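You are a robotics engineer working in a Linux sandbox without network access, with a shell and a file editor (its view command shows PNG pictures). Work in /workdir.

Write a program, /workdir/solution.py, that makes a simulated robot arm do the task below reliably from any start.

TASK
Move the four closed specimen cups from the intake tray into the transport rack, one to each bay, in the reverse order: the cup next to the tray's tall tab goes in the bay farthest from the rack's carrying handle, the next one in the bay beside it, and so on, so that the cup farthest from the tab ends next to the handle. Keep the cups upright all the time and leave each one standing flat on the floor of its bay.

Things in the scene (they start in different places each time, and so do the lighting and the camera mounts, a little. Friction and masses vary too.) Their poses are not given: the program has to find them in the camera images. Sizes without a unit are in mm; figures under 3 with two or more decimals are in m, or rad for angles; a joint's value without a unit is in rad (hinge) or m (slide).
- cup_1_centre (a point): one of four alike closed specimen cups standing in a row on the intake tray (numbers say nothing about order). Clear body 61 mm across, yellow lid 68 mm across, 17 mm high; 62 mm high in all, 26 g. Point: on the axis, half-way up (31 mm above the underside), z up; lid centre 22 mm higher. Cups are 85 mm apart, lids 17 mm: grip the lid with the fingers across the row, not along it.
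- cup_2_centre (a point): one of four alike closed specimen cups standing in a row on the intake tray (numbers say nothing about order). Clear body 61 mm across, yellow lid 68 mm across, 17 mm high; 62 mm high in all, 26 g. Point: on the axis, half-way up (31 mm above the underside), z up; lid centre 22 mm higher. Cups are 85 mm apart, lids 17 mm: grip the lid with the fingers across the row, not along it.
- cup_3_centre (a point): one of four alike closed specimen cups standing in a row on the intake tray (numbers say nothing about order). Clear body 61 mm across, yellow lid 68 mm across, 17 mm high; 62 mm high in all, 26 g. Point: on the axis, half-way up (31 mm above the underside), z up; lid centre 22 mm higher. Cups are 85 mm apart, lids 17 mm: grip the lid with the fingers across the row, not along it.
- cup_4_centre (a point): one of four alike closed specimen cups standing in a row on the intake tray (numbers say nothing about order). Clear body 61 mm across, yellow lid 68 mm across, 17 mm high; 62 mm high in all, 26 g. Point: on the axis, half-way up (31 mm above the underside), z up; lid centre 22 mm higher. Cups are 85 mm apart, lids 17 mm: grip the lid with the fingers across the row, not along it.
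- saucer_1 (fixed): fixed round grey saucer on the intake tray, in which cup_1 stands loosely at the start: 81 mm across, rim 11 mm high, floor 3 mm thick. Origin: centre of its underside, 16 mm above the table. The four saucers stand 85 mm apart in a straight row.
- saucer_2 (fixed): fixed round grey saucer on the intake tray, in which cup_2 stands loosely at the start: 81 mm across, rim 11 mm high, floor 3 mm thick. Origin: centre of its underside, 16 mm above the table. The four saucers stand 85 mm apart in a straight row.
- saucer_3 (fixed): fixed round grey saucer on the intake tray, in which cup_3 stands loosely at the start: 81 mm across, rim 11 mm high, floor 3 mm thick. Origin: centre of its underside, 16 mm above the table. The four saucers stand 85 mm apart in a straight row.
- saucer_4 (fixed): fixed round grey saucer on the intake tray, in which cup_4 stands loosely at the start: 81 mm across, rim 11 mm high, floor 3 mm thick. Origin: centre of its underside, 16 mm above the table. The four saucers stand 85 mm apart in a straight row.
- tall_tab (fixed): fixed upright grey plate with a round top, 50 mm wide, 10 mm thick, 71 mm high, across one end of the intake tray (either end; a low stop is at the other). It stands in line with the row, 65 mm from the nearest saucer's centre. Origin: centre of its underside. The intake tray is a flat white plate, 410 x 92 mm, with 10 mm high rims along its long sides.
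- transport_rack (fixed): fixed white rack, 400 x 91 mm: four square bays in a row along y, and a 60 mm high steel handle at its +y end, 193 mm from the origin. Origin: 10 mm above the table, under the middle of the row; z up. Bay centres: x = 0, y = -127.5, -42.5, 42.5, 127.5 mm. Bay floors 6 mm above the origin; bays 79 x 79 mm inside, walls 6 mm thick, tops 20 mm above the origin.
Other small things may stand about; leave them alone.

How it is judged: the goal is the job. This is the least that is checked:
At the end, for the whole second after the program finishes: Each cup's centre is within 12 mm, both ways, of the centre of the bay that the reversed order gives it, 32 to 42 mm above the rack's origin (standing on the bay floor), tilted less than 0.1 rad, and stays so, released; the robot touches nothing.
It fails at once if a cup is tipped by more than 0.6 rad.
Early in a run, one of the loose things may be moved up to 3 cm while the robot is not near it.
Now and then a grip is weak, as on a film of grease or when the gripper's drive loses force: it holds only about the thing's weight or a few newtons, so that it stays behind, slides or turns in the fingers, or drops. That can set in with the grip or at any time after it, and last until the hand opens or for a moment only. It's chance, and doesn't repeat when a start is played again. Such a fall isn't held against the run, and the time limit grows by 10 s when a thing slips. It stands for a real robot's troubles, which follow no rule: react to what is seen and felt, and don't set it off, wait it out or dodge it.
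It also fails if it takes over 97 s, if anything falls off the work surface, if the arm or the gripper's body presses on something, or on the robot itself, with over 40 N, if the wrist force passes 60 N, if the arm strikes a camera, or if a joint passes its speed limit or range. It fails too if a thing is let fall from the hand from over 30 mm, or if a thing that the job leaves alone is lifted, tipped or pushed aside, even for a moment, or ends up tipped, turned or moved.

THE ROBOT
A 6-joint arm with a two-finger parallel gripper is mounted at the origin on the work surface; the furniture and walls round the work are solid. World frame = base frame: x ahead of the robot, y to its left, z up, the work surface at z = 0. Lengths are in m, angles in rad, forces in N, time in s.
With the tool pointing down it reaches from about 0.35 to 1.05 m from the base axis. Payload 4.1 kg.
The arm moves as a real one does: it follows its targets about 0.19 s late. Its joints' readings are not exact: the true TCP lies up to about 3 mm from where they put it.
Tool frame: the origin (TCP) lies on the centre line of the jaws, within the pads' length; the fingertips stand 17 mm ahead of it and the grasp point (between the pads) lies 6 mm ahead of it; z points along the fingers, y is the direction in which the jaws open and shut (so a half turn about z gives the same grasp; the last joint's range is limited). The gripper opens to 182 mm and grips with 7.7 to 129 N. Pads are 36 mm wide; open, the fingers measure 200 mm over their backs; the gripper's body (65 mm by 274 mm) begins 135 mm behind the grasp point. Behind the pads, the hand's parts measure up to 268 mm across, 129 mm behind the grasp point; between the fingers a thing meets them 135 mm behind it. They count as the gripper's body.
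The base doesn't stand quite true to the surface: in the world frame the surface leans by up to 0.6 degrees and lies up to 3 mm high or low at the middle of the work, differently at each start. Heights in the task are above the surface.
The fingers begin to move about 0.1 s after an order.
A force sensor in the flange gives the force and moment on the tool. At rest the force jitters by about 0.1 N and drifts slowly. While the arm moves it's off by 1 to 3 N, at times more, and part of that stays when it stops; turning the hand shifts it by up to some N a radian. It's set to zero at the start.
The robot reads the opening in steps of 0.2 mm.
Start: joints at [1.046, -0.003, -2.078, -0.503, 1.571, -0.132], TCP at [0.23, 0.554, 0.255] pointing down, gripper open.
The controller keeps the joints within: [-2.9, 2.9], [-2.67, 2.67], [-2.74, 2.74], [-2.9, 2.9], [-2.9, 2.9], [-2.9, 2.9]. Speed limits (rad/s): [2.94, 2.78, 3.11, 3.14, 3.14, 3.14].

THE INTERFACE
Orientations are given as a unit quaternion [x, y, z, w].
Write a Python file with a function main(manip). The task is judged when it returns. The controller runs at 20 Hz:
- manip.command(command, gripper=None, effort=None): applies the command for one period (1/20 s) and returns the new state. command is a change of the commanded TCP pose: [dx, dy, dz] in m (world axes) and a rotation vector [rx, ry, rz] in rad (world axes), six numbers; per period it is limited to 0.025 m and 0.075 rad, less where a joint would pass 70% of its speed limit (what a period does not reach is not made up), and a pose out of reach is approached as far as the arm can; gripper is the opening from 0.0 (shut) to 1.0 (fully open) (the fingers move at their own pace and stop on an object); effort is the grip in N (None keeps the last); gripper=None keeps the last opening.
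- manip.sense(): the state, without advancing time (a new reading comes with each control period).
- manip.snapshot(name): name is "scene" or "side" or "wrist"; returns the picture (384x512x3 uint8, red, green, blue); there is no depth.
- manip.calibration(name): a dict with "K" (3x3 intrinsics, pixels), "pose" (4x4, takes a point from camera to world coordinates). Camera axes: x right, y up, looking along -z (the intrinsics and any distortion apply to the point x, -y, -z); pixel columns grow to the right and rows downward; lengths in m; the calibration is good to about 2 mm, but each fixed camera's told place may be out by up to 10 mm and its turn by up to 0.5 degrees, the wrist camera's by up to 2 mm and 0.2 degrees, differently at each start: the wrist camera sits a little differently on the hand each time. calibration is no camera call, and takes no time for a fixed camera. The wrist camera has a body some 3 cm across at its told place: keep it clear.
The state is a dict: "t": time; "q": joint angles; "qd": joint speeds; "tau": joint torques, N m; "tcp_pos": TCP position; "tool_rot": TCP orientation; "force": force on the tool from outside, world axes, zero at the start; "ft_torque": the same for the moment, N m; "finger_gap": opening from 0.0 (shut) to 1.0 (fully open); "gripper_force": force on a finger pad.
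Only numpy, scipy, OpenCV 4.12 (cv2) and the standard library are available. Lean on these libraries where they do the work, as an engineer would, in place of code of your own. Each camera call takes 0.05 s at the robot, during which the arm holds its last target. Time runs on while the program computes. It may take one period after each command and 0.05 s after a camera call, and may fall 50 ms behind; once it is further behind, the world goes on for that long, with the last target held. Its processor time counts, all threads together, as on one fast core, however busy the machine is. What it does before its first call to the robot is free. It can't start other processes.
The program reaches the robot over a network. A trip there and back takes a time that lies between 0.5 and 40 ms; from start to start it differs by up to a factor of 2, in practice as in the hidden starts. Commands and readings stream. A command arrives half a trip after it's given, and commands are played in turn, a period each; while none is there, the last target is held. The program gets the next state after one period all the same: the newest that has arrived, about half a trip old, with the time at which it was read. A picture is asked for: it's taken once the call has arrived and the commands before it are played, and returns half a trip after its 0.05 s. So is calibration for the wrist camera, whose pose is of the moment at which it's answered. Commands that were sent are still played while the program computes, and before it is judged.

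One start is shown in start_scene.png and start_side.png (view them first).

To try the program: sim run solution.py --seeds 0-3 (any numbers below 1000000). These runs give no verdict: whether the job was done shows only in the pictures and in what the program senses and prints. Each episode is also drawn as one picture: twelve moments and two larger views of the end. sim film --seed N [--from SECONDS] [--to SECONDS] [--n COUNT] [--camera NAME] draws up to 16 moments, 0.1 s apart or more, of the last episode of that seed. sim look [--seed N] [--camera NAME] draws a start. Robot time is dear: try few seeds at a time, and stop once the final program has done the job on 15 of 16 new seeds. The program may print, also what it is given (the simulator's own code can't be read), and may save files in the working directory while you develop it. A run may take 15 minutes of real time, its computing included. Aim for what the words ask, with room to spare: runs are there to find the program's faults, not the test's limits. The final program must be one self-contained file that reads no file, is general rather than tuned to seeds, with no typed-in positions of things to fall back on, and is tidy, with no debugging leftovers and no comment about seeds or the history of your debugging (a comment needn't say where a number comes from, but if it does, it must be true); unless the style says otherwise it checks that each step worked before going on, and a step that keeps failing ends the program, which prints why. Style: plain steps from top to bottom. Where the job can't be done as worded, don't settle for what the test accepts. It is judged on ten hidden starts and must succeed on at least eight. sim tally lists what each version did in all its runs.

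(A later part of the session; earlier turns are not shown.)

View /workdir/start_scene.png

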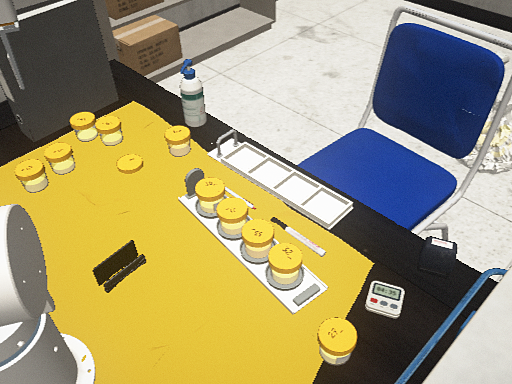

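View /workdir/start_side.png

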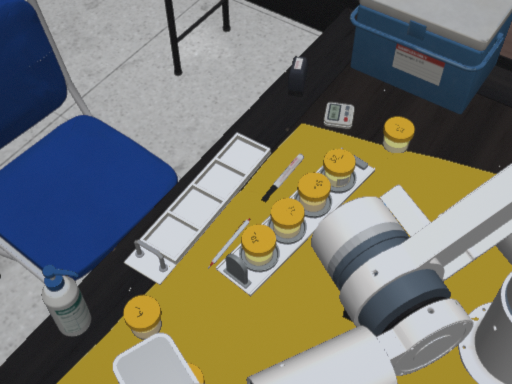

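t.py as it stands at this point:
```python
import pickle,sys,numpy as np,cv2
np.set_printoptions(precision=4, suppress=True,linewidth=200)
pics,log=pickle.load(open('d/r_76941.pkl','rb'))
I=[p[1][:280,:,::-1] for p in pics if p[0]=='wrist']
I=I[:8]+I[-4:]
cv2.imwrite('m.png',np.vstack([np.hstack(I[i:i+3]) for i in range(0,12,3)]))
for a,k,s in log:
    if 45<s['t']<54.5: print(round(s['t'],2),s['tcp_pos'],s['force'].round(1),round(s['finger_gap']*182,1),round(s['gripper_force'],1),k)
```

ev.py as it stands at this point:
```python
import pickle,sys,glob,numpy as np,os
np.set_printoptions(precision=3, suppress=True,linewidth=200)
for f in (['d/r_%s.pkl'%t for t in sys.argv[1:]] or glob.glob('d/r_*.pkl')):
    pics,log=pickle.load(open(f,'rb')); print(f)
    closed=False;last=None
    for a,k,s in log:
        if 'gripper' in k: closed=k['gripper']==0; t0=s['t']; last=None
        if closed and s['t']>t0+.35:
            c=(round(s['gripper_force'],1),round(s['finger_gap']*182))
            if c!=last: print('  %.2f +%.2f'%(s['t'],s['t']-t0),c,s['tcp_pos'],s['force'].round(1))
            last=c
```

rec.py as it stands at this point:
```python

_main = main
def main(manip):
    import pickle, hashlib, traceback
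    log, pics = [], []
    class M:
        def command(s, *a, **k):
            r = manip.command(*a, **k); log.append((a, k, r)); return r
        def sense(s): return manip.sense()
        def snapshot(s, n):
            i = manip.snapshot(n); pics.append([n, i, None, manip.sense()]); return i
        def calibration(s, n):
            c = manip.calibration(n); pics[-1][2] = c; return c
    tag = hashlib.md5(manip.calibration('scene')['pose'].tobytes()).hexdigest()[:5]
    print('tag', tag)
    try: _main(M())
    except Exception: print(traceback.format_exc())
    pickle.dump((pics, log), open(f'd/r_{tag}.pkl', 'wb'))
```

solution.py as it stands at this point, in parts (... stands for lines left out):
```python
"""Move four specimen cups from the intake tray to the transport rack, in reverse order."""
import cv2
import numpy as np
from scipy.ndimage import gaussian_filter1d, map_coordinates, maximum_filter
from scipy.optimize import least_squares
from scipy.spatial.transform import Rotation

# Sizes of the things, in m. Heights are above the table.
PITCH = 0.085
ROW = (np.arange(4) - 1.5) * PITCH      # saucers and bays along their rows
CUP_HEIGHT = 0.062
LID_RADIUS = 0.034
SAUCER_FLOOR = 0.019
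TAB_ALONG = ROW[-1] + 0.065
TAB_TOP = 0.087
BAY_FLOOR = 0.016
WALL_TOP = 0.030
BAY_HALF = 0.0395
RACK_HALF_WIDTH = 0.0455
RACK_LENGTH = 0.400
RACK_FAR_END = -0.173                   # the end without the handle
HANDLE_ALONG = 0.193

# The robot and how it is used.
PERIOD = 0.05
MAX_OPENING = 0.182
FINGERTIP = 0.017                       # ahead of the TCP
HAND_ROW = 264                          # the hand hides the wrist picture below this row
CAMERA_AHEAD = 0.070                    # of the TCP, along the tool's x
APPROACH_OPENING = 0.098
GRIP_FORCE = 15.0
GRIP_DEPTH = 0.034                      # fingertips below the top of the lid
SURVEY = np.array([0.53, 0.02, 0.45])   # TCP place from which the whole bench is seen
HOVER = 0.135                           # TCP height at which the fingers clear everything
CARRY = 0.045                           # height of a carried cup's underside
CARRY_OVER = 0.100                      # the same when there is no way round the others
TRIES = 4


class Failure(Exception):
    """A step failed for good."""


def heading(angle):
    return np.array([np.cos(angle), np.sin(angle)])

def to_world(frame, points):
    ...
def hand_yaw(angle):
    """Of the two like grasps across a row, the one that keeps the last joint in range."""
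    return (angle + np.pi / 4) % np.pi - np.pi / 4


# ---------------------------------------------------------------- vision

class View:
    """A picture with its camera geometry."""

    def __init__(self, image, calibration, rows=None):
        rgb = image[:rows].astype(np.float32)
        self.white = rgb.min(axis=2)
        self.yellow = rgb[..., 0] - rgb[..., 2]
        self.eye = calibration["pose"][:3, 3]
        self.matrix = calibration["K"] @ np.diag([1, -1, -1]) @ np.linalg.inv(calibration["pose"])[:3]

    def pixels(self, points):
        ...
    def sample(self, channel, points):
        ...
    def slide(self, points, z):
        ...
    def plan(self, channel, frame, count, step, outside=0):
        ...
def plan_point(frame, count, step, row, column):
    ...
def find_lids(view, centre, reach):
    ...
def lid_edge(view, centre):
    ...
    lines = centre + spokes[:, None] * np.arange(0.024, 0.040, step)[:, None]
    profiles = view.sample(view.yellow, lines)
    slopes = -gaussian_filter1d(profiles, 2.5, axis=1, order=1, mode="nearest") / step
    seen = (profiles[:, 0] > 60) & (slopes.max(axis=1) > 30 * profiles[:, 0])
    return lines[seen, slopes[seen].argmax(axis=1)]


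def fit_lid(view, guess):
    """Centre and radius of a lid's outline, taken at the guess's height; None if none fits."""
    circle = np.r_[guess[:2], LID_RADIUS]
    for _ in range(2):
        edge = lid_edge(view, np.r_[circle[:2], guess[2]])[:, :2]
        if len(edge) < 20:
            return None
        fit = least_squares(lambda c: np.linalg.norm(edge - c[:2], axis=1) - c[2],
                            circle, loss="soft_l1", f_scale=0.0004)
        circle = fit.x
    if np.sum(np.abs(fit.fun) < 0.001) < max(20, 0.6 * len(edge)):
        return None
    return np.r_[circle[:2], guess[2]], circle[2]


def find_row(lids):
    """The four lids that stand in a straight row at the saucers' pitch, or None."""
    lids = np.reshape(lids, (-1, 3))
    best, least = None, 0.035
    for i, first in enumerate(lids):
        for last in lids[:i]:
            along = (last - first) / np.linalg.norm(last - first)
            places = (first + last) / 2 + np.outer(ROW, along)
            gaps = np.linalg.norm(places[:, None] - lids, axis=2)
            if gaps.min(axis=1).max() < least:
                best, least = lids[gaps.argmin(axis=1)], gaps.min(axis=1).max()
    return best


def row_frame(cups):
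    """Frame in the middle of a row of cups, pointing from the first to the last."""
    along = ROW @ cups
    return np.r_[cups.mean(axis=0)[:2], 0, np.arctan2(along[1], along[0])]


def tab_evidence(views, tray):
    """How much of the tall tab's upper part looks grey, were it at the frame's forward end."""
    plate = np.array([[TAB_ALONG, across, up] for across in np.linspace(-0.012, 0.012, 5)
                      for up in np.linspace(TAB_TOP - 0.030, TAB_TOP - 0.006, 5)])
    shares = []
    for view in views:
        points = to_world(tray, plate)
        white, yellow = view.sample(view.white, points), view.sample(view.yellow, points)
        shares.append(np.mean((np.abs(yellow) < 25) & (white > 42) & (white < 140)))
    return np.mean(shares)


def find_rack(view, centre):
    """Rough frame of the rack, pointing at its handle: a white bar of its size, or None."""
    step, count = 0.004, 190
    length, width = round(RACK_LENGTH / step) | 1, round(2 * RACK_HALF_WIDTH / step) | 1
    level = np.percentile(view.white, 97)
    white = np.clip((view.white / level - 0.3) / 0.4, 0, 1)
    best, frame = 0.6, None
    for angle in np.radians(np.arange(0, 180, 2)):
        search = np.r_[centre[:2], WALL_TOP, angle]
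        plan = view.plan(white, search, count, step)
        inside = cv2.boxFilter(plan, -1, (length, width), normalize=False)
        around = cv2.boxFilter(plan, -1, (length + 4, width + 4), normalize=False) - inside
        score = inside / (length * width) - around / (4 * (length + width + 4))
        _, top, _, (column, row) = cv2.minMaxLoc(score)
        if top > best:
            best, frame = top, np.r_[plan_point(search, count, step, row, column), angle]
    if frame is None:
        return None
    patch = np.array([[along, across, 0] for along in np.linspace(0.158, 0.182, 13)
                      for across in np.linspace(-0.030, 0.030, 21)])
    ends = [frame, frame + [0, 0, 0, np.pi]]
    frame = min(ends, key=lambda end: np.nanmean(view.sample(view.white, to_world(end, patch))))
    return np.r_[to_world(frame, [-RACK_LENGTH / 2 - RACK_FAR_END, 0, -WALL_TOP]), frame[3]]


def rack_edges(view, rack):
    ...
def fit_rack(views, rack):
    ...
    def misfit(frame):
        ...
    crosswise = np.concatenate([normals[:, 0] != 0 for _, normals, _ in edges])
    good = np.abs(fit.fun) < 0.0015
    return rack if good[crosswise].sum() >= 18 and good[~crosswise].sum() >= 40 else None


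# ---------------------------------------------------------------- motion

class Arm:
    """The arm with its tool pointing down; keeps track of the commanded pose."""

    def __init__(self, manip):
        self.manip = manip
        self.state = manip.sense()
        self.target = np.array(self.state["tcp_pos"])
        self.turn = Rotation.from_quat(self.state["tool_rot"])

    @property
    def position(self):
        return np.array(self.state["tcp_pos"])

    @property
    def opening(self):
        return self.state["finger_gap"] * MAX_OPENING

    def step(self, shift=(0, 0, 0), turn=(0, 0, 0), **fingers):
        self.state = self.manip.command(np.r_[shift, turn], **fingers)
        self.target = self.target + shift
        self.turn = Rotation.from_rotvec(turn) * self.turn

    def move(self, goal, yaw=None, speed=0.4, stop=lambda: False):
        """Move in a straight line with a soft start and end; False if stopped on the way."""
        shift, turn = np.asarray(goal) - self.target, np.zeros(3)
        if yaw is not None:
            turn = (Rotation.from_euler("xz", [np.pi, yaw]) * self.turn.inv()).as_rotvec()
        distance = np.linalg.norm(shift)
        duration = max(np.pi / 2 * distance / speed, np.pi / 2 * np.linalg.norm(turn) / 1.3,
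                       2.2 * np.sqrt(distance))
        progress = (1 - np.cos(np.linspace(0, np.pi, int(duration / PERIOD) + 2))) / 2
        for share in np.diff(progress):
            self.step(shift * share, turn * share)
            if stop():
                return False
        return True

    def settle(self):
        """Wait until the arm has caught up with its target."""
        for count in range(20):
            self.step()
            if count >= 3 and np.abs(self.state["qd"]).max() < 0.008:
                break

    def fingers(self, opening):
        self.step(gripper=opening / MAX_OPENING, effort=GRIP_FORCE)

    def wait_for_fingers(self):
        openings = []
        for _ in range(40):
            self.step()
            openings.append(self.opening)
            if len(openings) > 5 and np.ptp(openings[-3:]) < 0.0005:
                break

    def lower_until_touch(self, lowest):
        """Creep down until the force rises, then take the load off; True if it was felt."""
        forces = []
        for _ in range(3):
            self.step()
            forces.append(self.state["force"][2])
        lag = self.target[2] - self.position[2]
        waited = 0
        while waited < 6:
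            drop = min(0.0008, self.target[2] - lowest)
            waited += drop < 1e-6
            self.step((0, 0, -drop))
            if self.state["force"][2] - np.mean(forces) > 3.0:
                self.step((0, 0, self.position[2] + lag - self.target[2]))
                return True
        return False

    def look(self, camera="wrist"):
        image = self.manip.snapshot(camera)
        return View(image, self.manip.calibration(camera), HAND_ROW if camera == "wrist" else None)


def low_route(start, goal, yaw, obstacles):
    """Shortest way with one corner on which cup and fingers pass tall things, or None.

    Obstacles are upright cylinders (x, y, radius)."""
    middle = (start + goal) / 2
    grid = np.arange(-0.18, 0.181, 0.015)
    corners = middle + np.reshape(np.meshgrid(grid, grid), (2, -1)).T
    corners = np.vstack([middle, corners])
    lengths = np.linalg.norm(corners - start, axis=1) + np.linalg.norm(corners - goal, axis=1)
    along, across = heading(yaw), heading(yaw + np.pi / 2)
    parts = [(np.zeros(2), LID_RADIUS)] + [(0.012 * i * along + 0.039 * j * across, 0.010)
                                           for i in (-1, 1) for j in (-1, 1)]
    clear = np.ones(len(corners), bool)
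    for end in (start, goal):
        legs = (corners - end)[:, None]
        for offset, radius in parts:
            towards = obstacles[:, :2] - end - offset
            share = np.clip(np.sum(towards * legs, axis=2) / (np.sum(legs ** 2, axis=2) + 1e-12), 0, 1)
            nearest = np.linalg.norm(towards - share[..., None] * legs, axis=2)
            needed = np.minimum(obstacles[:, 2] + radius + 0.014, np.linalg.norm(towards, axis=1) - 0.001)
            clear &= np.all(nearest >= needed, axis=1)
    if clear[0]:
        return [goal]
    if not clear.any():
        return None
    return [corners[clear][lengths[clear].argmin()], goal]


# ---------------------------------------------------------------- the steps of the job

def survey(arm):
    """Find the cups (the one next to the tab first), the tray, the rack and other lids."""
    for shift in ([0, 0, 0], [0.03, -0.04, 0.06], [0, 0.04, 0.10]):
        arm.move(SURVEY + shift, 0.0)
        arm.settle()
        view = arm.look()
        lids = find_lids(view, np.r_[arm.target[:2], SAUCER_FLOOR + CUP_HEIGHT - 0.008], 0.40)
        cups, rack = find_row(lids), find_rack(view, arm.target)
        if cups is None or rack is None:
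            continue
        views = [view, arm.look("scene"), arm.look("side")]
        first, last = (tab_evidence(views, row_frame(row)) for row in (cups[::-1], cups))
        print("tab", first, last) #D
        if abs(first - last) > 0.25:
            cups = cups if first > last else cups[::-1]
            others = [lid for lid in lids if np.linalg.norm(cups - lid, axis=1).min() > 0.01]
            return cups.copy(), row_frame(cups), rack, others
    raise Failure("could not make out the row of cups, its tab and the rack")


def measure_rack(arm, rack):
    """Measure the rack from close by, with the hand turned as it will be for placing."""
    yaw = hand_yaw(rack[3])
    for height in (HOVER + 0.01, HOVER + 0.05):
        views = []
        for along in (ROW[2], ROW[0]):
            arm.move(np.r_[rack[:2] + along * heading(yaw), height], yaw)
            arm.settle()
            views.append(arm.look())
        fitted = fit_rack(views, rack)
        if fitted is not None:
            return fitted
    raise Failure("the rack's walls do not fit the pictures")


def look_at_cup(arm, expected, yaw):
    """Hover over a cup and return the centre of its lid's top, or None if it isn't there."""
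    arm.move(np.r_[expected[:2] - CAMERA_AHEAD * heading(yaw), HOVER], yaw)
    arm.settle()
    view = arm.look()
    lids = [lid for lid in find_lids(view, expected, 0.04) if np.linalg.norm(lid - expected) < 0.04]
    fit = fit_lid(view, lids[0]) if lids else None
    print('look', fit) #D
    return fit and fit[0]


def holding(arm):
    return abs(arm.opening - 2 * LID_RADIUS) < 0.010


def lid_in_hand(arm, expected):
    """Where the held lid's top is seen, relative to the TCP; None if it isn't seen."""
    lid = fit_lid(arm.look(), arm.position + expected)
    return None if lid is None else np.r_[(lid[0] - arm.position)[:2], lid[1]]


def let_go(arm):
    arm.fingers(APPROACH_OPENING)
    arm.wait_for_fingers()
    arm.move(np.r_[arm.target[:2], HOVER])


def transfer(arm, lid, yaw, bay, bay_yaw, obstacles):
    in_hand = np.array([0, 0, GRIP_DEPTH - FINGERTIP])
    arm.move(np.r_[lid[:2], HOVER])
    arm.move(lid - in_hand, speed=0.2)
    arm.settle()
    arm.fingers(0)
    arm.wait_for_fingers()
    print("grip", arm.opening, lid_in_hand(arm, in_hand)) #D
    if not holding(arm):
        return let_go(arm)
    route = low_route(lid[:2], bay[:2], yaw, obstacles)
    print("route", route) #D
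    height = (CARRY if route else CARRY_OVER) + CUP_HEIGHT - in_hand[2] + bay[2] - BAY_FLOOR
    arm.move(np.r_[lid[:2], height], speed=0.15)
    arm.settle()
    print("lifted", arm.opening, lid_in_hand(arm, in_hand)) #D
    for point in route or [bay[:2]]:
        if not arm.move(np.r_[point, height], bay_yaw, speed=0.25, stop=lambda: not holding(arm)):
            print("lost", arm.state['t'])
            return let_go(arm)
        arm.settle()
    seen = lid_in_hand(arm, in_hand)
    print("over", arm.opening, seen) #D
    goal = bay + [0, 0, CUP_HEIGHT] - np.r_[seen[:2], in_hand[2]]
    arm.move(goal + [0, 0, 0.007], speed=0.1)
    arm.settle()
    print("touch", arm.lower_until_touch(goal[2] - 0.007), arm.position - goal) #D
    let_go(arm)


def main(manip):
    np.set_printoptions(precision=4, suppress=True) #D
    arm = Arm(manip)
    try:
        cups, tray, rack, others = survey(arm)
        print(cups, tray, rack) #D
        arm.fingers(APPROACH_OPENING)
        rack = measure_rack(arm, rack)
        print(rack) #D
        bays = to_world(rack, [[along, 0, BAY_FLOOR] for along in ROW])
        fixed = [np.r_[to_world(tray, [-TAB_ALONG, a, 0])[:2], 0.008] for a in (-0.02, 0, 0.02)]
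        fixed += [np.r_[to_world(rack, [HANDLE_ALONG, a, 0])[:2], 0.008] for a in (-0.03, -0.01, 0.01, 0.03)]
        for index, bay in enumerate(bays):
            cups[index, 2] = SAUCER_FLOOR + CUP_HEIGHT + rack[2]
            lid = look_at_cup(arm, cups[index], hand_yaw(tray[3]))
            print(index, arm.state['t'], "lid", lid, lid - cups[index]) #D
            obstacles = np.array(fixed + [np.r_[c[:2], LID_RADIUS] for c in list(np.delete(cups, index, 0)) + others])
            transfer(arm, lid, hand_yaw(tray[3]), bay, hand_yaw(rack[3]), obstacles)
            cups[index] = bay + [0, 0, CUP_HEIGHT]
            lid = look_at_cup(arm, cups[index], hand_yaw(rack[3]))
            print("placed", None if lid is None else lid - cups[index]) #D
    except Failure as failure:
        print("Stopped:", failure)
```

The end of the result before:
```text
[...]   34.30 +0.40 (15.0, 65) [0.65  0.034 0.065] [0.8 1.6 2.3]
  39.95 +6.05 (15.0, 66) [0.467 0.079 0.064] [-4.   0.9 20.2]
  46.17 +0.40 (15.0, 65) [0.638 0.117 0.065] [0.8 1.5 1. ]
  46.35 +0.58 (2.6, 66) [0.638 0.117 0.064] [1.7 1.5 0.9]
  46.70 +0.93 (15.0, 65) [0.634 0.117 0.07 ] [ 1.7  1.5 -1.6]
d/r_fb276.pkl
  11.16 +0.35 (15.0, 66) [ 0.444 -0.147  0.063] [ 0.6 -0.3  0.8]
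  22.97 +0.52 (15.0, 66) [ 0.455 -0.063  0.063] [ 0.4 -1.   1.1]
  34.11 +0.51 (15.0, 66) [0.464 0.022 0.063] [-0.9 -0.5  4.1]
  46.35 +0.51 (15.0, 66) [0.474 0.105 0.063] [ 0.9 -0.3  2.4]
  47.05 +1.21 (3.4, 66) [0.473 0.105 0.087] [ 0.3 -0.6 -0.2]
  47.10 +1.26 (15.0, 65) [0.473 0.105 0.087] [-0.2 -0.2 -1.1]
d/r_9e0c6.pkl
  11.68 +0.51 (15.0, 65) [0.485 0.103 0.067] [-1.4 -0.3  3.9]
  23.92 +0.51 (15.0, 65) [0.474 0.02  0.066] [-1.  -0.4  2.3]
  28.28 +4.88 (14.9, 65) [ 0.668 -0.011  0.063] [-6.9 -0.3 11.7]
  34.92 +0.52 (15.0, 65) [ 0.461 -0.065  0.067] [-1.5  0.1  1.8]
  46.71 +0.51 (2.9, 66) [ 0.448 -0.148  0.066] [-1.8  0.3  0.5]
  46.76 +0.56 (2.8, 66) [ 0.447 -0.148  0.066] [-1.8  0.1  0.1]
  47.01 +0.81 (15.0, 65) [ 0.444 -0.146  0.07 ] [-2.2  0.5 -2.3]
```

```bash
cd /workdir; python3 - <<'E'
s=open('solution.py').read()
def between(a,b,new):
    global s
    i=s.index(a); j=s.index(b,i) if b else len(s)
    s=s[:i]+new+s[j:]
between("# Sizes of the things","class Failure",'''# Sizes of the things, in m. Heights are above the table.
ROW = (np.arange(4) - 1.5) * 0.085      # saucers and bays along their rows
CUP_HEIGHT = 0.062
LID_RADIUS = 0.034
LID_OUTLINE = 0.0321                    # radius of a lid's outline as the wrist camera sees it
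SAUCER_FLOOR = 0.019
TAB_ALONG = ROW[-1] + 0.065
TAB_TOP = 0.087
BAY_FLOOR = 0.016
WALL_TOP = 0.030
BAY_HALF = 0.0395
RACK_HALF_WIDTH = 0.0455
RACK_LENGTH = 0.400
RACK_FAR_END = -0.173                   # the end without the handle
HANDLE_ALONG = 0.193

# The robot and how it is used.
PERIOD = 0.05
MAX_OPENING = 0.182
FINGERTIP = 0.017                       # ahead of the TCP
HAND_ROW = 264                          # the hand hides the wrist picture below this row
APPROACH_OPENING = 0.098
GRIP_FORCE = 13.0
GRIP_DEPTH = 0.036                      # fingertips below the top of the lid
SURVEY = np.array([0.52, 0.02, 0.47])   # TCP place from which the bench is seen
HOVER = 0.135                           # TCP height at which the fingers clear everything
CARRY = 0.062                           # underside of a carried cup: clears the walls even if it slides
CARRY_OVER = 0.105                      # the same when there is no way round the other cups
TRIES = 4


''')
between("def fit_lid","def find_row",'''def fit_lid(view, guess):
    """Centre of a level lid's top, its height taken from its size; None if no circle fits."""
    circle = np.r_[guess[:2], LID_OUTLINE]
    for _ in range(2):
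        edge = lid_edge(view, np.r_[circle[:2], guess[2]])[:, :2]
        if len(edge) < 20:
            return None
        fit = least_squares(lambda c: np.linalg.norm(edge - c[:2], axis=1) - c[2],
                            circle, loss="soft_l1", f_scale=0.0004)
        circle = fit.x
    if np.sum(np.abs(fit.fun) < 0.001) < max(20, 0.6 * len(edge)):
        return None
    return view.eye + (np.r_[circle[:2], guess[2]] - view.eye) * LID_OUTLINE / circle[2]


''')
between("def row_frame","def find_rack",'''def row_frame(cups):
    """Frame in the middle of a row of cups, pointing from the first to the last."""
    along = ROW @ cups
    x, y, angle = least_squares(
        lambda f: (f[:2] + np.outer(ROW, heading(f[2])) - cups[:, :2]).ravel(),
        np.r_[cups.mean(axis=0)[:2], np.arctan2(along[1], along[0])], loss="cauchy", f_scale=0.004).x
    return np.array([x, y, 0, angle])


def tab_evidence(view, tray):
    """Two signs of the tall tab at the forward end of the tray, seen from above its middle.

    Its top shows against the darker bench, and its shaded face hides the white end of the tray."""
    def brightness(alongs, up):
        points = [[TAB_ALONG + along, across, up] for along in alongs for across in np.linspace(-0.012, 0.012, 7)]
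        return np.mean(view.sample(view.white, to_world(tray, points)))

    top = brightness(np.linspace(-0.005, 0.005, 5), TAB_TOP - 0.002)
    end = brightness(np.linspace(-0.004, 0.011, 8), SAUCER_FLOOR)
    return np.array([top, -end]) / np.percentile(view.white, 97)


''')
between("class Arm","",'''class Arm:
    """The arm with its tool pointing down; keeps track of the commanded pose."""

    def __init__(self, manip):
        self.manip = manip
        self.state = manip.sense()
        self.target = self.position
        self.turn = Rotation.from_quat(self.state["tool_rot"])
        # The wrist camera in the hand's frame: origin at the TCP, x along the tool's x, z up.
        hand = np.eye(4)
        hand[:3, :3], hand[:3, 3] = self.turn.as_matrix() * [1, -1, -1], self.position
        wrist = manip.calibration("wrist")
        self.hand_camera = {"K": wrist["K"], "pose": np.linalg.inv(hand) @ wrist["pose"]}

    @property
    def position(self):
        return np.array(self.state["tcp_pos"])

    def holds_cup(self):
        return 0.055 < self.state["finger_gap"] * MAX_OPENING < 0.076

    def grips_firmly(self):
        return self.holds_cup() and self.state["gripper_force"] > GRIP_FORCE / 2

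    def step(self, shift=(0, 0, 0), turn=(0, 0, 0), **fingers):
        self.state = self.manip.command(np.r_[shift, turn], **fingers)
        self.target = self.target + shift
        self.turn = Rotation.from_rotvec(turn) * self.turn

    def move(self, goal, yaw=None, speed=0.4, stop=lambda: False):
        """Move in a straight line with a soft start and end; False if stopped on the way."""
        shift, turn = np.asarray(goal) - self.target, np.zeros(3)
        if yaw is not None:
            turn = (Rotation.from_euler("xz", [np.pi, yaw]) * self.turn.inv()).as_rotvec()
        distance = np.linalg.norm(shift)
        duration = max(np.pi / 2 * distance / speed, np.pi / 2 * np.linalg.norm(turn) / 1.3,
                       2.2 * np.sqrt(distance))
        progress = (1 - np.cos(np.linspace(0, np.pi, int(duration / PERIOD) + 2))) / 2
        for share in np.diff(progress):
            self.step(shift * share, turn * share)
            if stop():
                return False
        return True

    def move_camera(self, over, height, yaw):
        """Bring the wrist camera to rest straight above a point, with the TCP at a height."""
        offset = to_world([0, 0, 0, yaw], self.hand_camera["pose"][:3, 3])
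        self.move(np.r_[over[:2] - offset[:2], height], yaw)
        self.settle()

    def settle(self, joint_speed=0.01):
        """Wait until the arm has caught up with its target."""
        for count in range(20):
            self.step()
            if count >= 3 and np.abs(self.state["qd"]).max() < joint_speed:
                break

    def descend(self, goal, speed):
        """Move down to a point; back up and return False if the tool runs into something."""
        start, before = self.target, self.state["force"][2]
        if self.move(goal, speed=speed, stop=lambda: self.state["force"][2] - before > 8.0):
            self.settle()
            return True
        self.step((0, 0, min(0.02, self.position[2] - self.target[2] + 0.003)))
        self.move(start)
        return False

    def creep_to_touch(self, lowest):
        """Creep down until the force rises or a height is reached, then take the load off."""
        before = self.state["force"][2]
        for _ in range(int((self.target[2] - lowest) / 0.0005) + 4):
            self.step((0, 0, max(-0.0005, lowest - self.target[2])))
            if self.state["force"][2] - before > 2.5:
                self.step((0, 0, 0.002))
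                print("touch", self.position[2] - lowest) #D
                break

    def fingers(self, opening):
        self.step(gripper=opening / MAX_OPENING, effort=GRIP_FORCE)

    def wait_for_fingers(self):
        gaps = []
        for _ in range(40):
            self.step()
            gaps.append(self.state["finger_gap"] * MAX_OPENING)
            if len(gaps) > 5 and np.ptp(gaps[-3:]) < 0.0005:
                break

    def look(self):
        return View(self.manip.snapshot("wrist"), self.manip.calibration("wrist"))

    def look_in_hand(self):
        return View(self.manip.snapshot("wrist"), self.hand_camera)


def low_route(start, goal, obstacles):
    """Shortest way with at most one corner on which a cup passes the obstacles, or None.

    Obstacles are upright cylinders (x, y, radius)."""
    middle = (start + goal) / 2
    grid = np.arange(-0.18, 0.181, 0.005)
    corners = np.vstack([middle, middle + np.reshape(np.meshgrid(grid, grid), (2, -1)).T])
    clear, lengths = np.ones(len(corners), bool), np.zeros(len(corners))
    for end in (start, goal):
        legs, towards = (corners - end)[:, None], obstacles[:, :2] - end
        share = np.clip(np.sum(towards * legs, axis=2) / (np.sum(legs ** 2, axis=2) + 1e-12), 0, 1)
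        nearest = np.linalg.norm(towards - share[..., None] * legs, axis=2)
        needed = np.minimum(obstacles[:, 2] + LID_RADIUS + 0.009, np.linalg.norm(towards, axis=1) - 0.001)
        clear &= np.all(nearest >= needed, axis=1)
        lengths += np.linalg.norm(corners - end, axis=1)
    if clear[0]:
        return [goal]
    return [corners[clear][lengths[clear].argmin()], goal] if clear.any() else None


def free_yaw(lid, yaw, obstacles):
    """The hand yaw nearest to the given one at which the open fingers fit round a lid."""
    fingers = [[along, side * (APPROACH_OPENING / 2 + out), 0] for along in (-0.018, 0, 0.018)
               for side in (-1, 1) for out in (0, 0.010)]

    def room(angle):
        points = to_world(np.r_[lid, angle], fingers)[:, None, :2]
        return min(0.008, np.min(np.linalg.norm(points - obstacles[:, :2], axis=2) - obstacles[:, 2]))

    best = max(yaw + np.radians(sorted(range(-90, 90, 10), key=abs)), key=room)
    if room(best) < 0.002:
        raise Failure("there is no room for the fingers round the cup")
    return hand_yaw(best)


# ---------------------------------------------------------------- the steps of the job

def survey(arm):
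    """From high up, find the row of cups, the rack and the lids that are to be left alone."""
    for shift in ([0, 0, 0], [0.03, -0.04, 0.06], [-0.03, 0.04, 0.10]):
        arm.move(SURVEY + shift, 0.0)
        arm.settle()
        view = arm.look()
        lids = find_lids(view, np.r_[view.eye[:2], LID_MIDDLE], 0.40)
        cups, rack = find_row(lids), find_rack(view, view.eye)
        if cups is not None and rack is not None:
            return cups, rack, [lid for lid in lids if np.linalg.norm(cups - lid, axis=1).min() > 0.01]
    raise Failure("could not find the row of cups and the rack")


def order_from_tab(arm, cups):
    """Look along the whole tray and return the cups, the one next to the tall tab first."""
    tray = row_frame(cups)
    for height in (0.34, 0.42, 0.30):
        arm.move_camera(tray, height, (tray[3] % np.pi) - np.pi / 2)
        view = arm.look()
        cups = find_row(find_lids(view, np.r_[tray[:2], LID_MIDDLE], 0.20))
        if cups is None:
            continue
        signs = tab_evidence(view, row_frame(cups[::-1])) - tab_evidence(view, row_frame(cups))
        print("tab", signs) #D
        if signs[0] * signs[1] > 0 and abs(signs.sum()) > 0.2:
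            return cups if signs[0] > 0 else cups[::-1]
    raise Failure("could not tell which end of the tray has the tall tab")


def measure_rack(arm, rack):
    """Measure the rack from close by, with the hand turned as it will be for placing."""
    yaw = hand_yaw(rack[3])
    for height in (HOVER + 0.01, HOVER + 0.05):
        views = []
        for along in (0.11, -0.06):
            arm.move_camera(rack[:2] + along * heading(yaw), height, yaw)
            views.append(arm.look())
        fitted = fit_rack(views, rack)
        if fitted is not None:
            return fitted
    raise Failure("the rack's walls do not fit the pictures")


def locate_cup(arm, expected, yaw, other_lids):
    """Centre of the top of a cup's lid, measured from straight above it.

    If the cup isn't where it is expected, it is sought from higher up."""
    expected = np.r_[expected[:2], LID_MIDDLE]
    for height, reach in [(HOVER, 0.06), (HOVER, 0.06), (0.28, 0.16), (HOVER, 0.06), (0.40, 0.22), (HOVER, 0.06)]:
        arm.move_camera(expected, height, yaw)
        view = arm.look()
        lids = [lid for lid in find_lids(view, expected, reach)
                if np.linalg.norm((other_lids - lid)[:, :2], axis=1).min() > 0.04]
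        if not lids:
            continue
        expected = min(lids, key=lambda lid: np.linalg.norm(lid - expected))
        if height == HOVER and np.linalg.norm((expected - view.eye)[:2]) < 0.012:
            lid = fit_lid(view, expected)
            print("look", lid) #D
            if lid is not None and CUP_HEIGHT - 0.015 < lid[2] < CUP_HEIGHT + WALL_TOP + 0.015:
                return lid
    raise Failure("a cup is lost or no longer upright")


def lid_in_hand(arm, depth):
    """The held lid's top in the hand's frame, wherever it has slid to; None if not seen."""
    view = arm.look_in_hand()
    for slide in np.arange(0, depth, 0.008):
        guess = np.array([0, 0, depth - FINGERTIP - slide])
        lid = fit_lid(view, guess)
        if lid is not None and np.linalg.norm(lid - guess) < 0.015:
            return lid
    return None


def let_go(arm):
    arm.fingers(APPROACH_OPENING)
    arm.wait_for_fingers()
    arm.move(np.r_[arm.target[:2], HOVER], speed=0.2)


def set_down(arm, goal, doubt):
    """Stand the held cup on what is under it, expected with the TCP at the goal, and let go."""
    arm.move(np.r_[goal[:2], arm.target[2]])
    if not arm.descend(goal + [0, 0, min(0.004 + doubt, arm.target[2] - goal[2])], 0.08):
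        arm.settle()
    arm.creep_to_touch(goal[2] - 0.006)
    let_go(arm)


def transfer(arm, lid, yaw, bay, bay_yaw, obstacles):
    """Try once to take a cup to its bay.

    Returns where the cup was left, and what went wrong or None."""
    # Grip as deeply as the rack's walls allow, so that a sliding cup stays long in the fingers.
    depth = min(GRIP_DEPTH, lid[2] - WALL_TOP - 0.008)
    grasp = lid - [0, 0, depth - FINGERTIP]
    arm.move(np.r_[lid[:2], HOVER], yaw)
    arm.settle(0.05)
    if not arm.descend(grasp, 0.12):
        return lid, "the fingers met something on the way down"
    arm.fingers(0)
    arm.wait_for_fingers()
    gripped = lid_in_hand(arm, depth)
    print("gripped", gripped) #D
    if gripped is None or not arm.grips_firmly():
        let_go(arm)
        return lid, "no firm grip"

    # Lift, and check that the cup has come along.
    route = low_route(lid[:2], bay[:2], obstacles)
    print("route", route) #D
    height = (CARRY if route else CARRY_OVER) + CUP_HEIGHT - depth + FINGERTIP
    arm.move(np.r_[lid[:2], height], speed=0.1)
    arm.settle(0.05)
    held = lid_in_hand(arm, depth)
    print("lifted", held) #D
    if not arm.holds_cup():
        let_go(arm)
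        return lid, "the cup stayed behind"
    slide = depth if held is None else gripped[2] - held[2]
    if slide > 0.007 or not arm.grips_firmly():
        set_down(arm, grasp, slide)
        return lid, "the cup was slipping, so it was put back"

    # Carry it round the other cups.
    for point in route or [bay[:2]]:
        if arm.move(np.r_[point, height], bay_yaw, speed=0.25, stop=lambda: not arm.holds_cup()):
            arm.settle(0.05)
        if not arm.holds_cup():
            fell_at = arm.position
            arm.fingers(APPROACH_OPENING)
            arm.move(np.r_[fell_at[:2], max(HOVER, height)])
            return fell_at, "the cup dropped on the way"

    # Centre the cup itself over the bay. Along the pads only its shift since the grip counts,
    # as the camera sees the side of the lid there.
    held = lid_in_hand(arm, depth)
    print("over", held) #D
    if held is None:
        offset, doubt = np.array([0, gripped[1], depth - FINGERTIP]), depth
    else:
        offset = held - [gripped[0], 0, gripped[2] - (depth - FINGERTIP)]
        doubt = 0.002
    set_down(arm, bay + [0, 0, CUP_HEIGHT] - to_world([0, 0, 0, bay_yaw], offset), doubt)
    return bay, None


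def main(manip):
    np.set_printoptions(precision=4, suppress=True) #D
    arm = Arm(manip)
    try:
        cups, rack, bystanders = survey(arm)
        cups = order_from_tab(arm, cups)
        tray = row_frame(cups)
        arm.fingers(APPROACH_OPENING)
        rack = measure_rack(arm, rack)
        print(tray, rack, len(bystanders)) #D

        # The bays run from the far end to the handle, the cups from the tab to the low stop.
        bays = to_world(rack, [[along, 0, BAY_FLOOR] for along in ROW])
        posts = np.vstack([to_world(tray, [[-TAB_ALONG, a, 0] for a in np.linspace(-0.02, 0.02, 5)]),
                           to_world(rack, [[HANDLE_ALONG, a, 0] for a in np.linspace(-0.03, 0.03, 7)])])
        tray_yaw, bay_yaw = hand_yaw(tray[3]), hand_yaw(rack[3])

        for index, bay in enumerate(bays):
            other_lids = np.vstack([np.delete(cups, index, axis=0), *bystanders])
            obstacles = np.array([[x, y, LID_RADIUS] for x, y, _ in other_lids] + [[x, y, 0.006] for x, y, _ in posts])
            yaw = tray_yaw
            lid = locate_cup(arm, cups[index], yaw, other_lids)
            for _ in range(TRIES):
                left_at, trouble = transfer(arm, lid, free_yaw(lid, yaw, obstacles), bay, bay_yaw, obstacles)
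                yaw = tray_yaw if np.linalg.norm((left_at - cups[index])[:2]) < 0.03 else bay_yaw
                lid = locate_cup(arm, left_at, yaw, other_lids)
                error = lid - bay - [0, 0, CUP_HEIGHT]
                print(arm.state["t"], "error", error) #D
                if trouble is None and np.linalg.norm(error[:2]) < 0.007 and abs(error[2]) < 0.006:
                    break
                print(f"Cup {index + 1} from the tab: {trouble or 'not standing squarely in its bay'}.")
            else:
                raise Failure(f"cup {index + 1} from the tab is not in its bay after {TRIES} tries")
            cups[index] = lid
        print("All four cups stand in their bays.")
    except Failure as failure:
        print(f"Stopped: {failure}.")
''')
s=s.replace('''    def __init__(self, image, calibration, rows=None):
        rgb = image[:rows]''','''    def __init__(self, image, calibration):
        rgb = image[:HAND_ROW]''').replace('"""A picture with its camera geometry."""','"""A wrist picture with its camera geometry."""')
s=s.replace("TAB_ALONG =","LID_MIDDLE = SAUCER_FLOOR + 0.053\nTAB_ALONG =",1)
open('solution.py','w').write(s)
r=open('rec.py').read().replace("c = manip.calibration(n); pics[-1][2] = c; return c","c = manip.calibration(n)\n            if pics: pics[-1][2] = c\n            return c")
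open('rec.py','w').write(r)
E
cat > t.py <<'E'
from solution import *
import time
rng=np.random.default_rng(0); bad=0;two=0;N=0;t=time.time()
for k in range(100):
    A=np.array([.46+rng.uniform(-.015,.015),rng.uniform(-.04,.04),0,np.pi/2+rng.uniform(-.2,.2)]);B=np.array([.655+rng.uniform(-.015,.015),rng.uniform(-.04,.04),0,np.pi/2+rng.uniform(-.2,.2)])
    tray,rack=(A,B) if k%2 else (B,A)
    if k%4<2: tray[3]+=np.pi
    cups=to_world(tray,[[a,0,0] for a in ROW])+rng.uniform(-.002,.002,(4,3));bays=to_world(rack,[[a,0,0] for a in ROW])
    posts = np.vstack([to_world(tray, [[-TAB_ALONG, a, 0] for a in np.linspace(-0.02, 0.02, 5)]),to_world(rack, [[HANDLE_ALONG, a, 0] for a in np.linspace(-0.03, 0.03, 7)])])
    for i in range(4):
        ob=np.array([[x,y,.034] for x,y,_ in np.delete(cups,i,0)]+[[x,y,.006] for x,y,_ in posts])
        r=low_route(cups[i,:2],bays[i,:2],ob); N+=1; bad+=r is None; two+=r is not None and len(r)==2; cups[i]=bays[i]
print(bad,two,N,(time.time()-t)/N)
E
python3 t.py; cat solution.py rec.py > dev.py; sim run dev.py --seeds 3-6
```

```text
0 148 400 0.002853098511695862
seed 3: ran (59.28 s, 0.14 s of it while the program computed)
  peaks (forces smoothed over 0.04 s; joint_speed as a share of its limit): {'wrist_N': 21.91, 'joint_speed': 0.39}
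  printed:
    tag 9ab08
    tab [-0.345  -0.3841]
    [ 0.6493 -0.0062  0.     -1.5543] [ 0.4545 -0.0255 -0.0033  1.4668] 2
    look [0.647  0.12   0.0788]
    gripped [0.0027 0.0009 0.0188]
    route [array([0.5891, 0.0939]), array([ 0.4412, -0.1523])]
    lifted [0.0028 0.001  0.0172]
    over [0.0025 0.001  0.0174]
    touch 0.006394907163042252
    look [ 0.4427 -0.1533  0.0721]
    21.3833 error [ 0.0015 -0.001  -0.0026]
    look [0.6497 0.0343 0.0784]
    gripped [0.0027 0.0008 0.0186]
    route [array([0.6099, 0.0183]), array([ 0.4501, -0.0677])]
    lifted [0.0027 0.0008 0.0188]
    over [0.0025 0.0008 0.0186]
    touch 0.006132541376162072
    look [ 0.4516 -0.0685  0.0728]
    33.7 error [ 0.0015 -0.0008 -0.0019]
    look [ 0.6512 -0.0505  0.0782]
    gripped [0.0028 0.0007 0.0188]
    route [array([0.4589, 0.0168])]
    lifted [0.0029 0.0007 0.0188]
    over [0.0026 0.0007 0.0188]
    touch 0.006529205028989585
    look [0.4605 0.0164 0.0734]
    45.3167 error [ 0.0016 -0.0004 -0.0014]
    look [ 0.6531 -0.1348  0.078 ]
    gripped [0.0031 0.001  0.0188]
    route [array([0.5254, 0.0683]), array([0.4677, 0.1014])]
    lifted [0.0032 0.001  0.0189]
    over [0.0028 0.0009 0.0189]
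    touch 0.006943774287096742
    look [0.4688 0.1017 0.0732]
    57.7833 error [ 0.0011  0.0004 -0.0015]
    All four cups stand in their bays.
seed 4: ran (55.09 s, 0.12 s of it while the program computed)
  peaks (forces smoothed over 0.04 s; joint_speed as a share of its limit): {'wrist_N': 18.25, 'joint_speed': 0.38}
  printed:
    tag daa6a
    tab [0.5412 0.3298]
    [0.4723 0.0003 0.     1.4446] [ 0.6603 -0.0125 -0.0013  1.4694] 1
    look [ 0.4565 -0.1266  0.0826]
    gripped [0.0009 0.0008 0.0182]
    route [array([ 0.6474, -0.1393])]
    lifted [0.0009 0.0008 0.0182]
    over [0.001  0.0008 0.0186]
    touch 0.008465090482133064
    look [ 0.6485 -0.1402  0.076 ]
    19.9583 error [ 0.0011 -0.0009 -0.0007]
    look [ 0.4676 -0.0418  0.082 ]
    gripped [0.0014 0.0007 0.0185]
    route [array([ 0.656 , -0.0548])]
    lifted [0.0014 0.0007 0.0184]
    over [0.0015 0.0007 0.0184]
    touch 0.007558007991674477
    look [ 0.6572 -0.0551  0.0761]
    31.2667 error [ 0.0012 -0.0003 -0.0006]
    look [0.4785 0.0418 0.0817]
    gripped [0.0011 0.0006 0.018 ]
    route [array([0.6646, 0.0298])]
    lifted [0.0011 0.0006 0.0181]
    over [0.0012 0.0006 0.0179]
    touch 0.00770046451219409
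    look [0.6656 0.0299 0.0758]
    42.4667 error [ 0.001   0.0001 -0.0009]
    look [0.4884 0.1266 0.0816]
    gripped [0.0012 0.0006 0.0179]
    route [array([0.6732, 0.1143])]
    lifted [0.0012 0.0006 0.0178]
    over [0.0012 0.0006 0.0177]
    touch 0.007415089530613525
    look [0.6743 0.114  0.0756]
    53.6167 error [ 0.0011 -0.0003 -0.0011]
    All four cups stand in their bays.
seed 5: ran (58.73 s, 0.07 s of it while the program computed)
  peaks (forces smoothed over 0.04 s; joint_speed as a share of its limit): {'wrist_N': 25.39, 'joint_speed': 0.37}
  printed:
    tag 0f65a
    tab [0.4039 0.3353]
    [ 0.6503 -0.0137  0.     -1.6345] [ 0.47    0.0274 -0.002   1.4297] 2
    look [0.6581 0.1164 0.0787]
    gripped [0.0011 0.0002 0.0185]
    route [array([0.6001, 0.0888]), array([ 0.4521, -0.0989])]
    lifted [0.0013 0.0002 0.0186]
    over [0.0013 0.0002 0.0191]
    touch 0.006404791466615767
    look [ 0.4535 -0.1002  0.0734]
    21.1917 error [ 0.0014 -0.0013 -0.0026]
    look [0.6533 0.0306 0.0786]
    gripped [0.0012 0.0001 0.0179]
    route [array([ 0.4641, -0.0147])]
    lifted [0.0013 0.0001 0.0182]
    over [0.0014 0.0001 0.0184]
    touch 0.0075537500544969535
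    look [ 0.4656 -0.0161  0.0739]
    32.5417 error [ 0.0015 -0.0014 -0.002 ]
    look [ 0.6484 -0.0543  0.0772]
    gripped [0.0011 0.0001 0.0189]
    route [array([0.5022, 0.0526]), array([0.476 , 0.0694])]
    lifted [0.0011 0.0001 0.0189]
    over [0.0011 0.0001 0.019 ]
    touch 0.007102649754863383
    look [0.4774 0.0691 0.0749]
    44.5417 error [ 0.0014 -0.0003 -0.0011]
    look [ 0.642  -0.1391  0.0765]
    gripped [0.0016 0.0002 0.0192]
    route [array([0.54  , 0.1222]), array([0.488 , 0.1536])]
    lifted [0.0016 0.0002 0.0194]
    over [0.0018 0.0002 0.0192]
    touch 0.007777878952991035
    look [0.4891 0.1538 0.0753]
    57.2833 error [ 0.0011  0.0002 -0.0006]
    All four cups stand in their bays.
seed 6: ran (55.93 s, 0.12 s of it while the program computed)
  peaks (forces smoothed over 0.04 s; joint_speed as a share of its limit): {'wrist_N': 17.18, 'joint_speed': 0.36}
  printed:
    tag 8411c
    tab [-0.5299 -0.3654]
    [ 0.4638 -0.0152  0.      1.5244] [0.6683 0.0098 0.0011 1.5132] 3
    look [ 0.4599 -0.1429  0.0838]
    gripped [0.0033 0.0002 0.0191]
    route [array([ 0.661 , -0.1175])]
    lifted [0.0033 0.0001 0.0191]
    over [0.0029 0.0002 0.0193]
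    touch 0.006873468543386219
    look [ 0.6625 -0.1162  0.0776]
    20.1083 error [ 0.0015  0.0012 -0.0014]
    look [ 0.4644 -0.0594  0.084 ]
    gripped [0.0035 0.0002 0.0196]
    route [array([ 0.6659, -0.0326])]
    lifted [0.0035 0.0002 0.0195]
    over [0.0032 0.0002 0.0193]
    touch 0.00654418823360918
    look [ 0.6674 -0.0312  0.0776]
    31.575 error [ 0.0015  0.0014 -0.0014]
    look [0.4679 0.0264 0.0838]
    gripped [0.0034 0.0002 0.0192]
    route [array([0.6708, 0.0523])]
    lifted [0.0034 0.0002 0.0191]
    over [0.003  0.0002 0.0189]
    touch 0.006533161326176019
    look [0.6722 0.0538 0.0779]
    43.0917 error [ 0.0014  0.0015 -0.0011]
    look [0.47   0.1119 0.0842]
    gripped [0.0035 0.0001 0.019 ]
    route [array([0.6757, 0.1371])]
    lifted [0.0035 0.0001 0.0189]
    over [ 0.003  -0.      0.0185]
    touch 0.006904566813257497
    look [0.6769 0.1389 0.0779]
    54.4583 error [ 0.0012  0.0017 -0.0012]
    All four cups stand in their bays.
seed 3 drawn, picture: /workdir/pics/film_11_3.png
seed 4 drawn, picture: /workdir/pics/film_11_4.png
seed 5 drawn, picture: /workdir/pics/film_11_5.png
seed 6 drawn, picture: /workdir/pics/film_11_6.png
4 run
```

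```bash
cd /workdir; python3 ev.py 9ab08 daa6a 0f65a 8411c
```

View /workdir/pics/film_11_3.png

```text
d/r_9ab08.pkl
  12.94 +0.40 (13.0, 65) [0.648 0.121 0.061] [-1.2  0.1  5.4]
  13.07 +0.53 (1.9, 66) [0.648 0.121 0.061] [-1.1 -0.1 -0.9]
  13.12 +0.58 (1.8, 66) [0.648 0.121 0.061] [-1.1 -0.2 -0.5]
  13.43 +0.88 (15.4, 65) [0.645 0.12  0.063] [-1.  -0.3 -1.6]
  13.47 +0.93 (13.0, 65) [0.645 0.12  0.066] [-0.1 -0.4 -1.7]
  25.85 +0.40 (13.0, 65) [0.65  0.035 0.061] [-2.8 -0.2  7.3]
  38.12 +0.40 (13.0, 65) [ 0.652 -0.05   0.061] [-2.9  0.1  6.8]
  49.63 +0.40 (13.0, 65) [ 0.654 -0.134  0.06 ] [-1.2 -0.3  7.2]
d/r_daa6a.pkl
  13.29 +0.47 (13.0, 65) [ 0.457 -0.126  0.064] [ 0.2 -0.   1.3]
  24.55 +0.48 (13.0, 66) [ 0.468 -0.042  0.064] [-0.6  0.   4.8]
  35.81 +0.48 (13.0, 65) [0.479 0.042 0.064] [-3.  -0.2 10.3]
  46.91 +0.47 (13.0, 66) [0.489 0.127 0.064] [-2.2  0.3 10.4]
d/r_0f65a.pkl
  13.04 +0.40 (13.0, 65) [0.659 0.117 0.061] [-2.1 -0.9  7.5]
  25.58 +0.40 (13.0, 65) [0.654 0.031 0.061] [-1.7 -0.7  8.1]
  37.03 +0.40 (13.0, 65) [ 0.649 -0.054  0.06 ] [-3.1 -0.8  7.4]
  49.13 +0.40 (13.0, 65) [ 0.643 -0.139  0.059] [-4.1  0.2  8.3]
d/r_8411c.pkl
  13.16 +0.35 (13.0, 65) [ 0.46  -0.143  0.066] [-1.6 -0.2  4.4]
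  24.62 +0.40 (13.0, 66) [ 0.465 -0.06   0.066] [-2.3 -0.3  2.9]
  36.10 +0.40 (13.0, 65) [0.468 0.026 0.066] [-3.6  0.8  6. ]
  47.57 +0.40 (13.0, 66) [0.471 0.112 0.067] [-4.2 -0.2  8.7]
```

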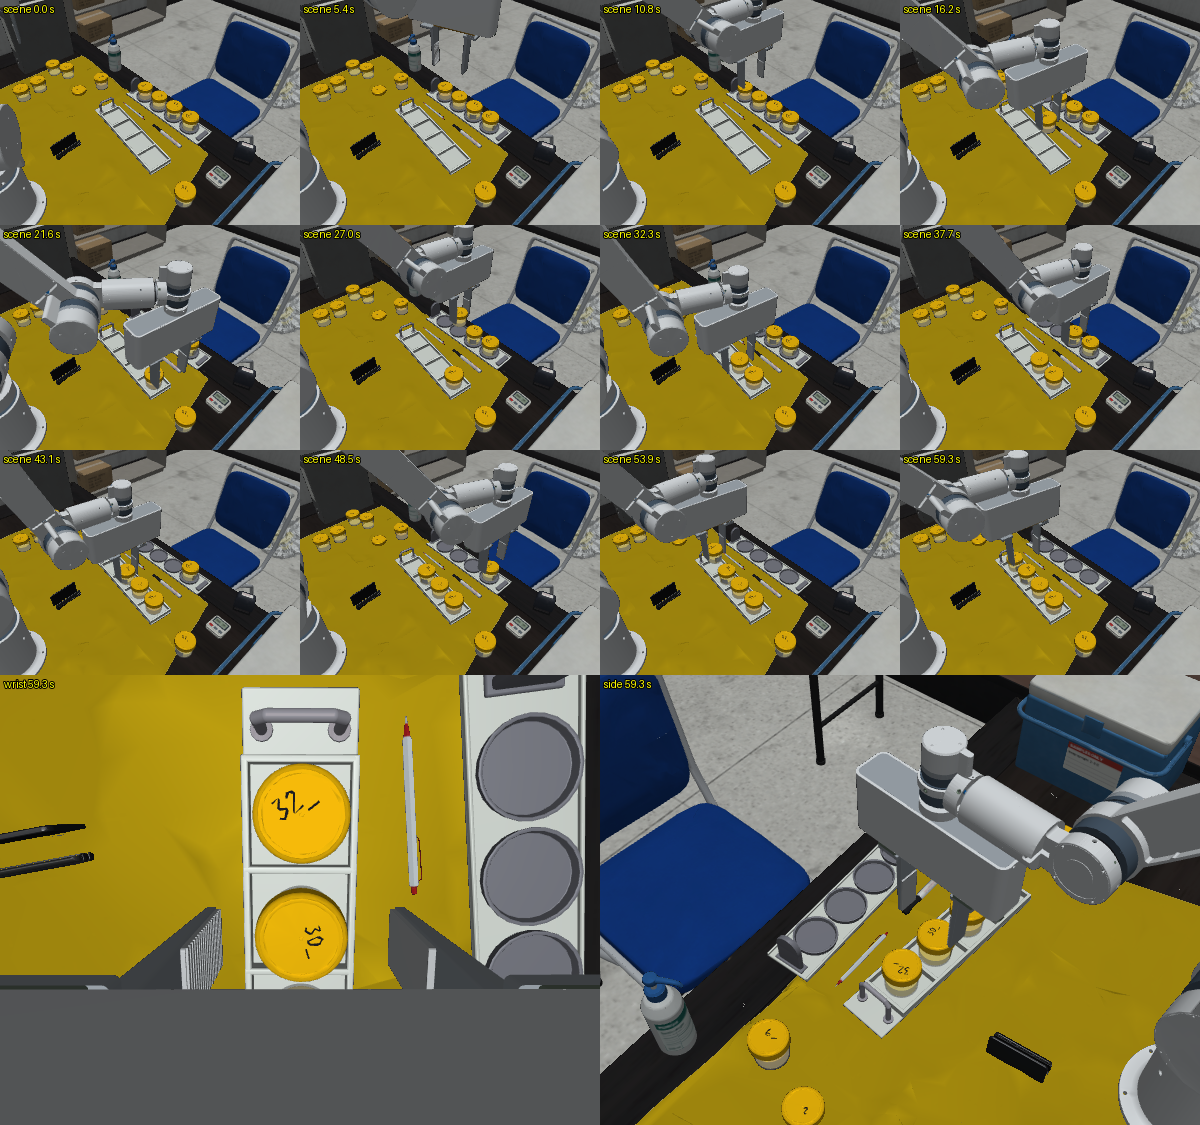

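```bash
cd /workdir; python3 - <<'E'
r=open('rec.py').read()
r=r.replace("            r = manip.command(*a, **k); log.append((a, k, r)); return r",'''            k0 = dict(k); st = manip.sense()
            if 'gripper' in k:
                F['n'] = 0
                F['at'] = st['tcp_pos'].copy() if k['gripper'] == 0 else None
                F['cur'] = FAULTS.pop(0) if k['gripper'] == 0 and FAULTS else None
            elif F['n'] > 0:
                F['n'] -= 1
                if F['n'] == 0: k['gripper'] = 0.0
            elif F['cur'] and F['at'] is not None:
                d = st['tcp_pos'] - F['at']
                if (d[2] if F['cur'][0] == 'z' else abs(d[0])) > F['cur'][1]:
                    print('INJECT', F['cur'], st['t'], st['tcp_pos'])
                    k['gripper'] = F['cur'][3] / 182; F['n'] = F['cur'][2]; F['cur'] = None
            r = manip.command(*a, **k); log.append((a, k0, r)); return r''').replace("    log, pics = [], []","    log, pics = [], []\n    F = dict(n=0, at=None, cur=None)")
open('inj.py','w').write(r)
E
mk(){ cat solution.py inj.py > dev.py; echo "FAULTS=$1" >> dev.py; sim run dev.py --seeds $2; }
mk "[('z',.002,6,68),('x',.075,4,68),None,('z',.03,1,67)]" 7
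mk "[('x',.03,4,68),None,('x',.13,4,68)]" 8
mk "[('x',.055,2,66.5),('x',.10,4,68),None,('x',.16,4,68)]" 9
```

```text
seed 7: ran (26.12 s, 0.07 s of it while the program computed)
  peaks (forces smoothed over 0.04 s; joint_speed as a share of its limit): {'wrist_N': 56.99, 'joint_speed': 0.39}
  printed:
    tag f22f5
    tab [-0.3715 -0.3775]
    [ 0.6528  0.0328  0.     -1.6555] [0.4656 0.0331 0.0009 1.666 ] 2
    look [0.664  0.1586 0.0833]
    gripped [0.0026 0.0012 0.0186]
    route [array([0.6008, 0.1424]), array([ 0.4777, -0.0938])]
    INJECT ('z', 0.002, 6, 68) 13.575 [0.6621 0.1589 0.0684]
    lifted [ 0.0011  0.0027 -0.02  ]
    touch 0.04099028914133831
    Stopped: a cup is lost or no longer upright.
seed 7 drawn, picture: /workdir/pics/film_12_7.png
1 run
seed 8: ran (25.67 s, 0.07 s of it while the program computed)
  peaks (forces smoothed over 0.04 s; joint_speed as a share of its limit): {'wrist_N': 9.63, 'joint_speed': 0.39}
  printed:
    tag c5000
    tab [0.5251 0.439 ]
    [ 0.4588  0.0428  0.     -1.4931] [ 0.6654 -0.0121 -0.002   1.5279] 2
    look [0.4495 0.169  0.0805]
    gripped [0.0031 0.0013 0.0184]
    route [array([0.5097, 0.1497]), array([ 0.6599, -0.1395])]
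    lifted [0.0032 0.0013 0.0184]
    INJECT ('x', 0.03, 4, 68) 15.05 [0.4848 0.1619 0.1072]
    Stopped: a cup is lost or no longer upright.
seed 8 drawn, picture: /workdir/pics/film_13_8.png
1 run
seed 9: ran (36.43 s, 0.07 s of it while the program computed)
  peaks (forces smoothed over 0.04 s; joint_speed as a share of its limit): {'wrist_N': 20.02, 'joint_speed': 0.41}
  printed:
    tag fe0c1
    tab [-0.3306 -0.3749]
    [0.6638 0.0348 0.     1.6578] [ 0.472  -0.0204 -0.0012  1.6953] 3
    look [ 0.6757 -0.0909  0.0792]
    gripped [ 0.0008 -0.0003  0.0179]
    route [array([ 0.4878, -0.1469])]
    lifted [ 0.0008 -0.0003  0.018 ]
    INJECT ('x', 0.055, 2, 66.5) 14.775 [ 0.6145 -0.1053  0.1068]
    over [ 0.0008 -0.0002  0.0185]
    touch 0.009159401743596897
    look [ 0.4891 -0.1474  0.0775]
    19.5583 error [ 0.0013 -0.0004  0.0007]
    look [ 0.6694 -0.0066  0.0788]
    gripped [ 0.0008 -0.0005  0.0177]
    route [array([ 0.4773, -0.0626])]
    lifted [ 0.0008 -0.0005  0.0178]
    INJECT ('x', 0.1, 4, 68) 25.7833 [ 0.566  -0.0326  0.1069]
    Stopped: a cup is lost or no longer upright.
seed 9 drawn, picture: /workdir/pics/film_14_9.png
1 run
```

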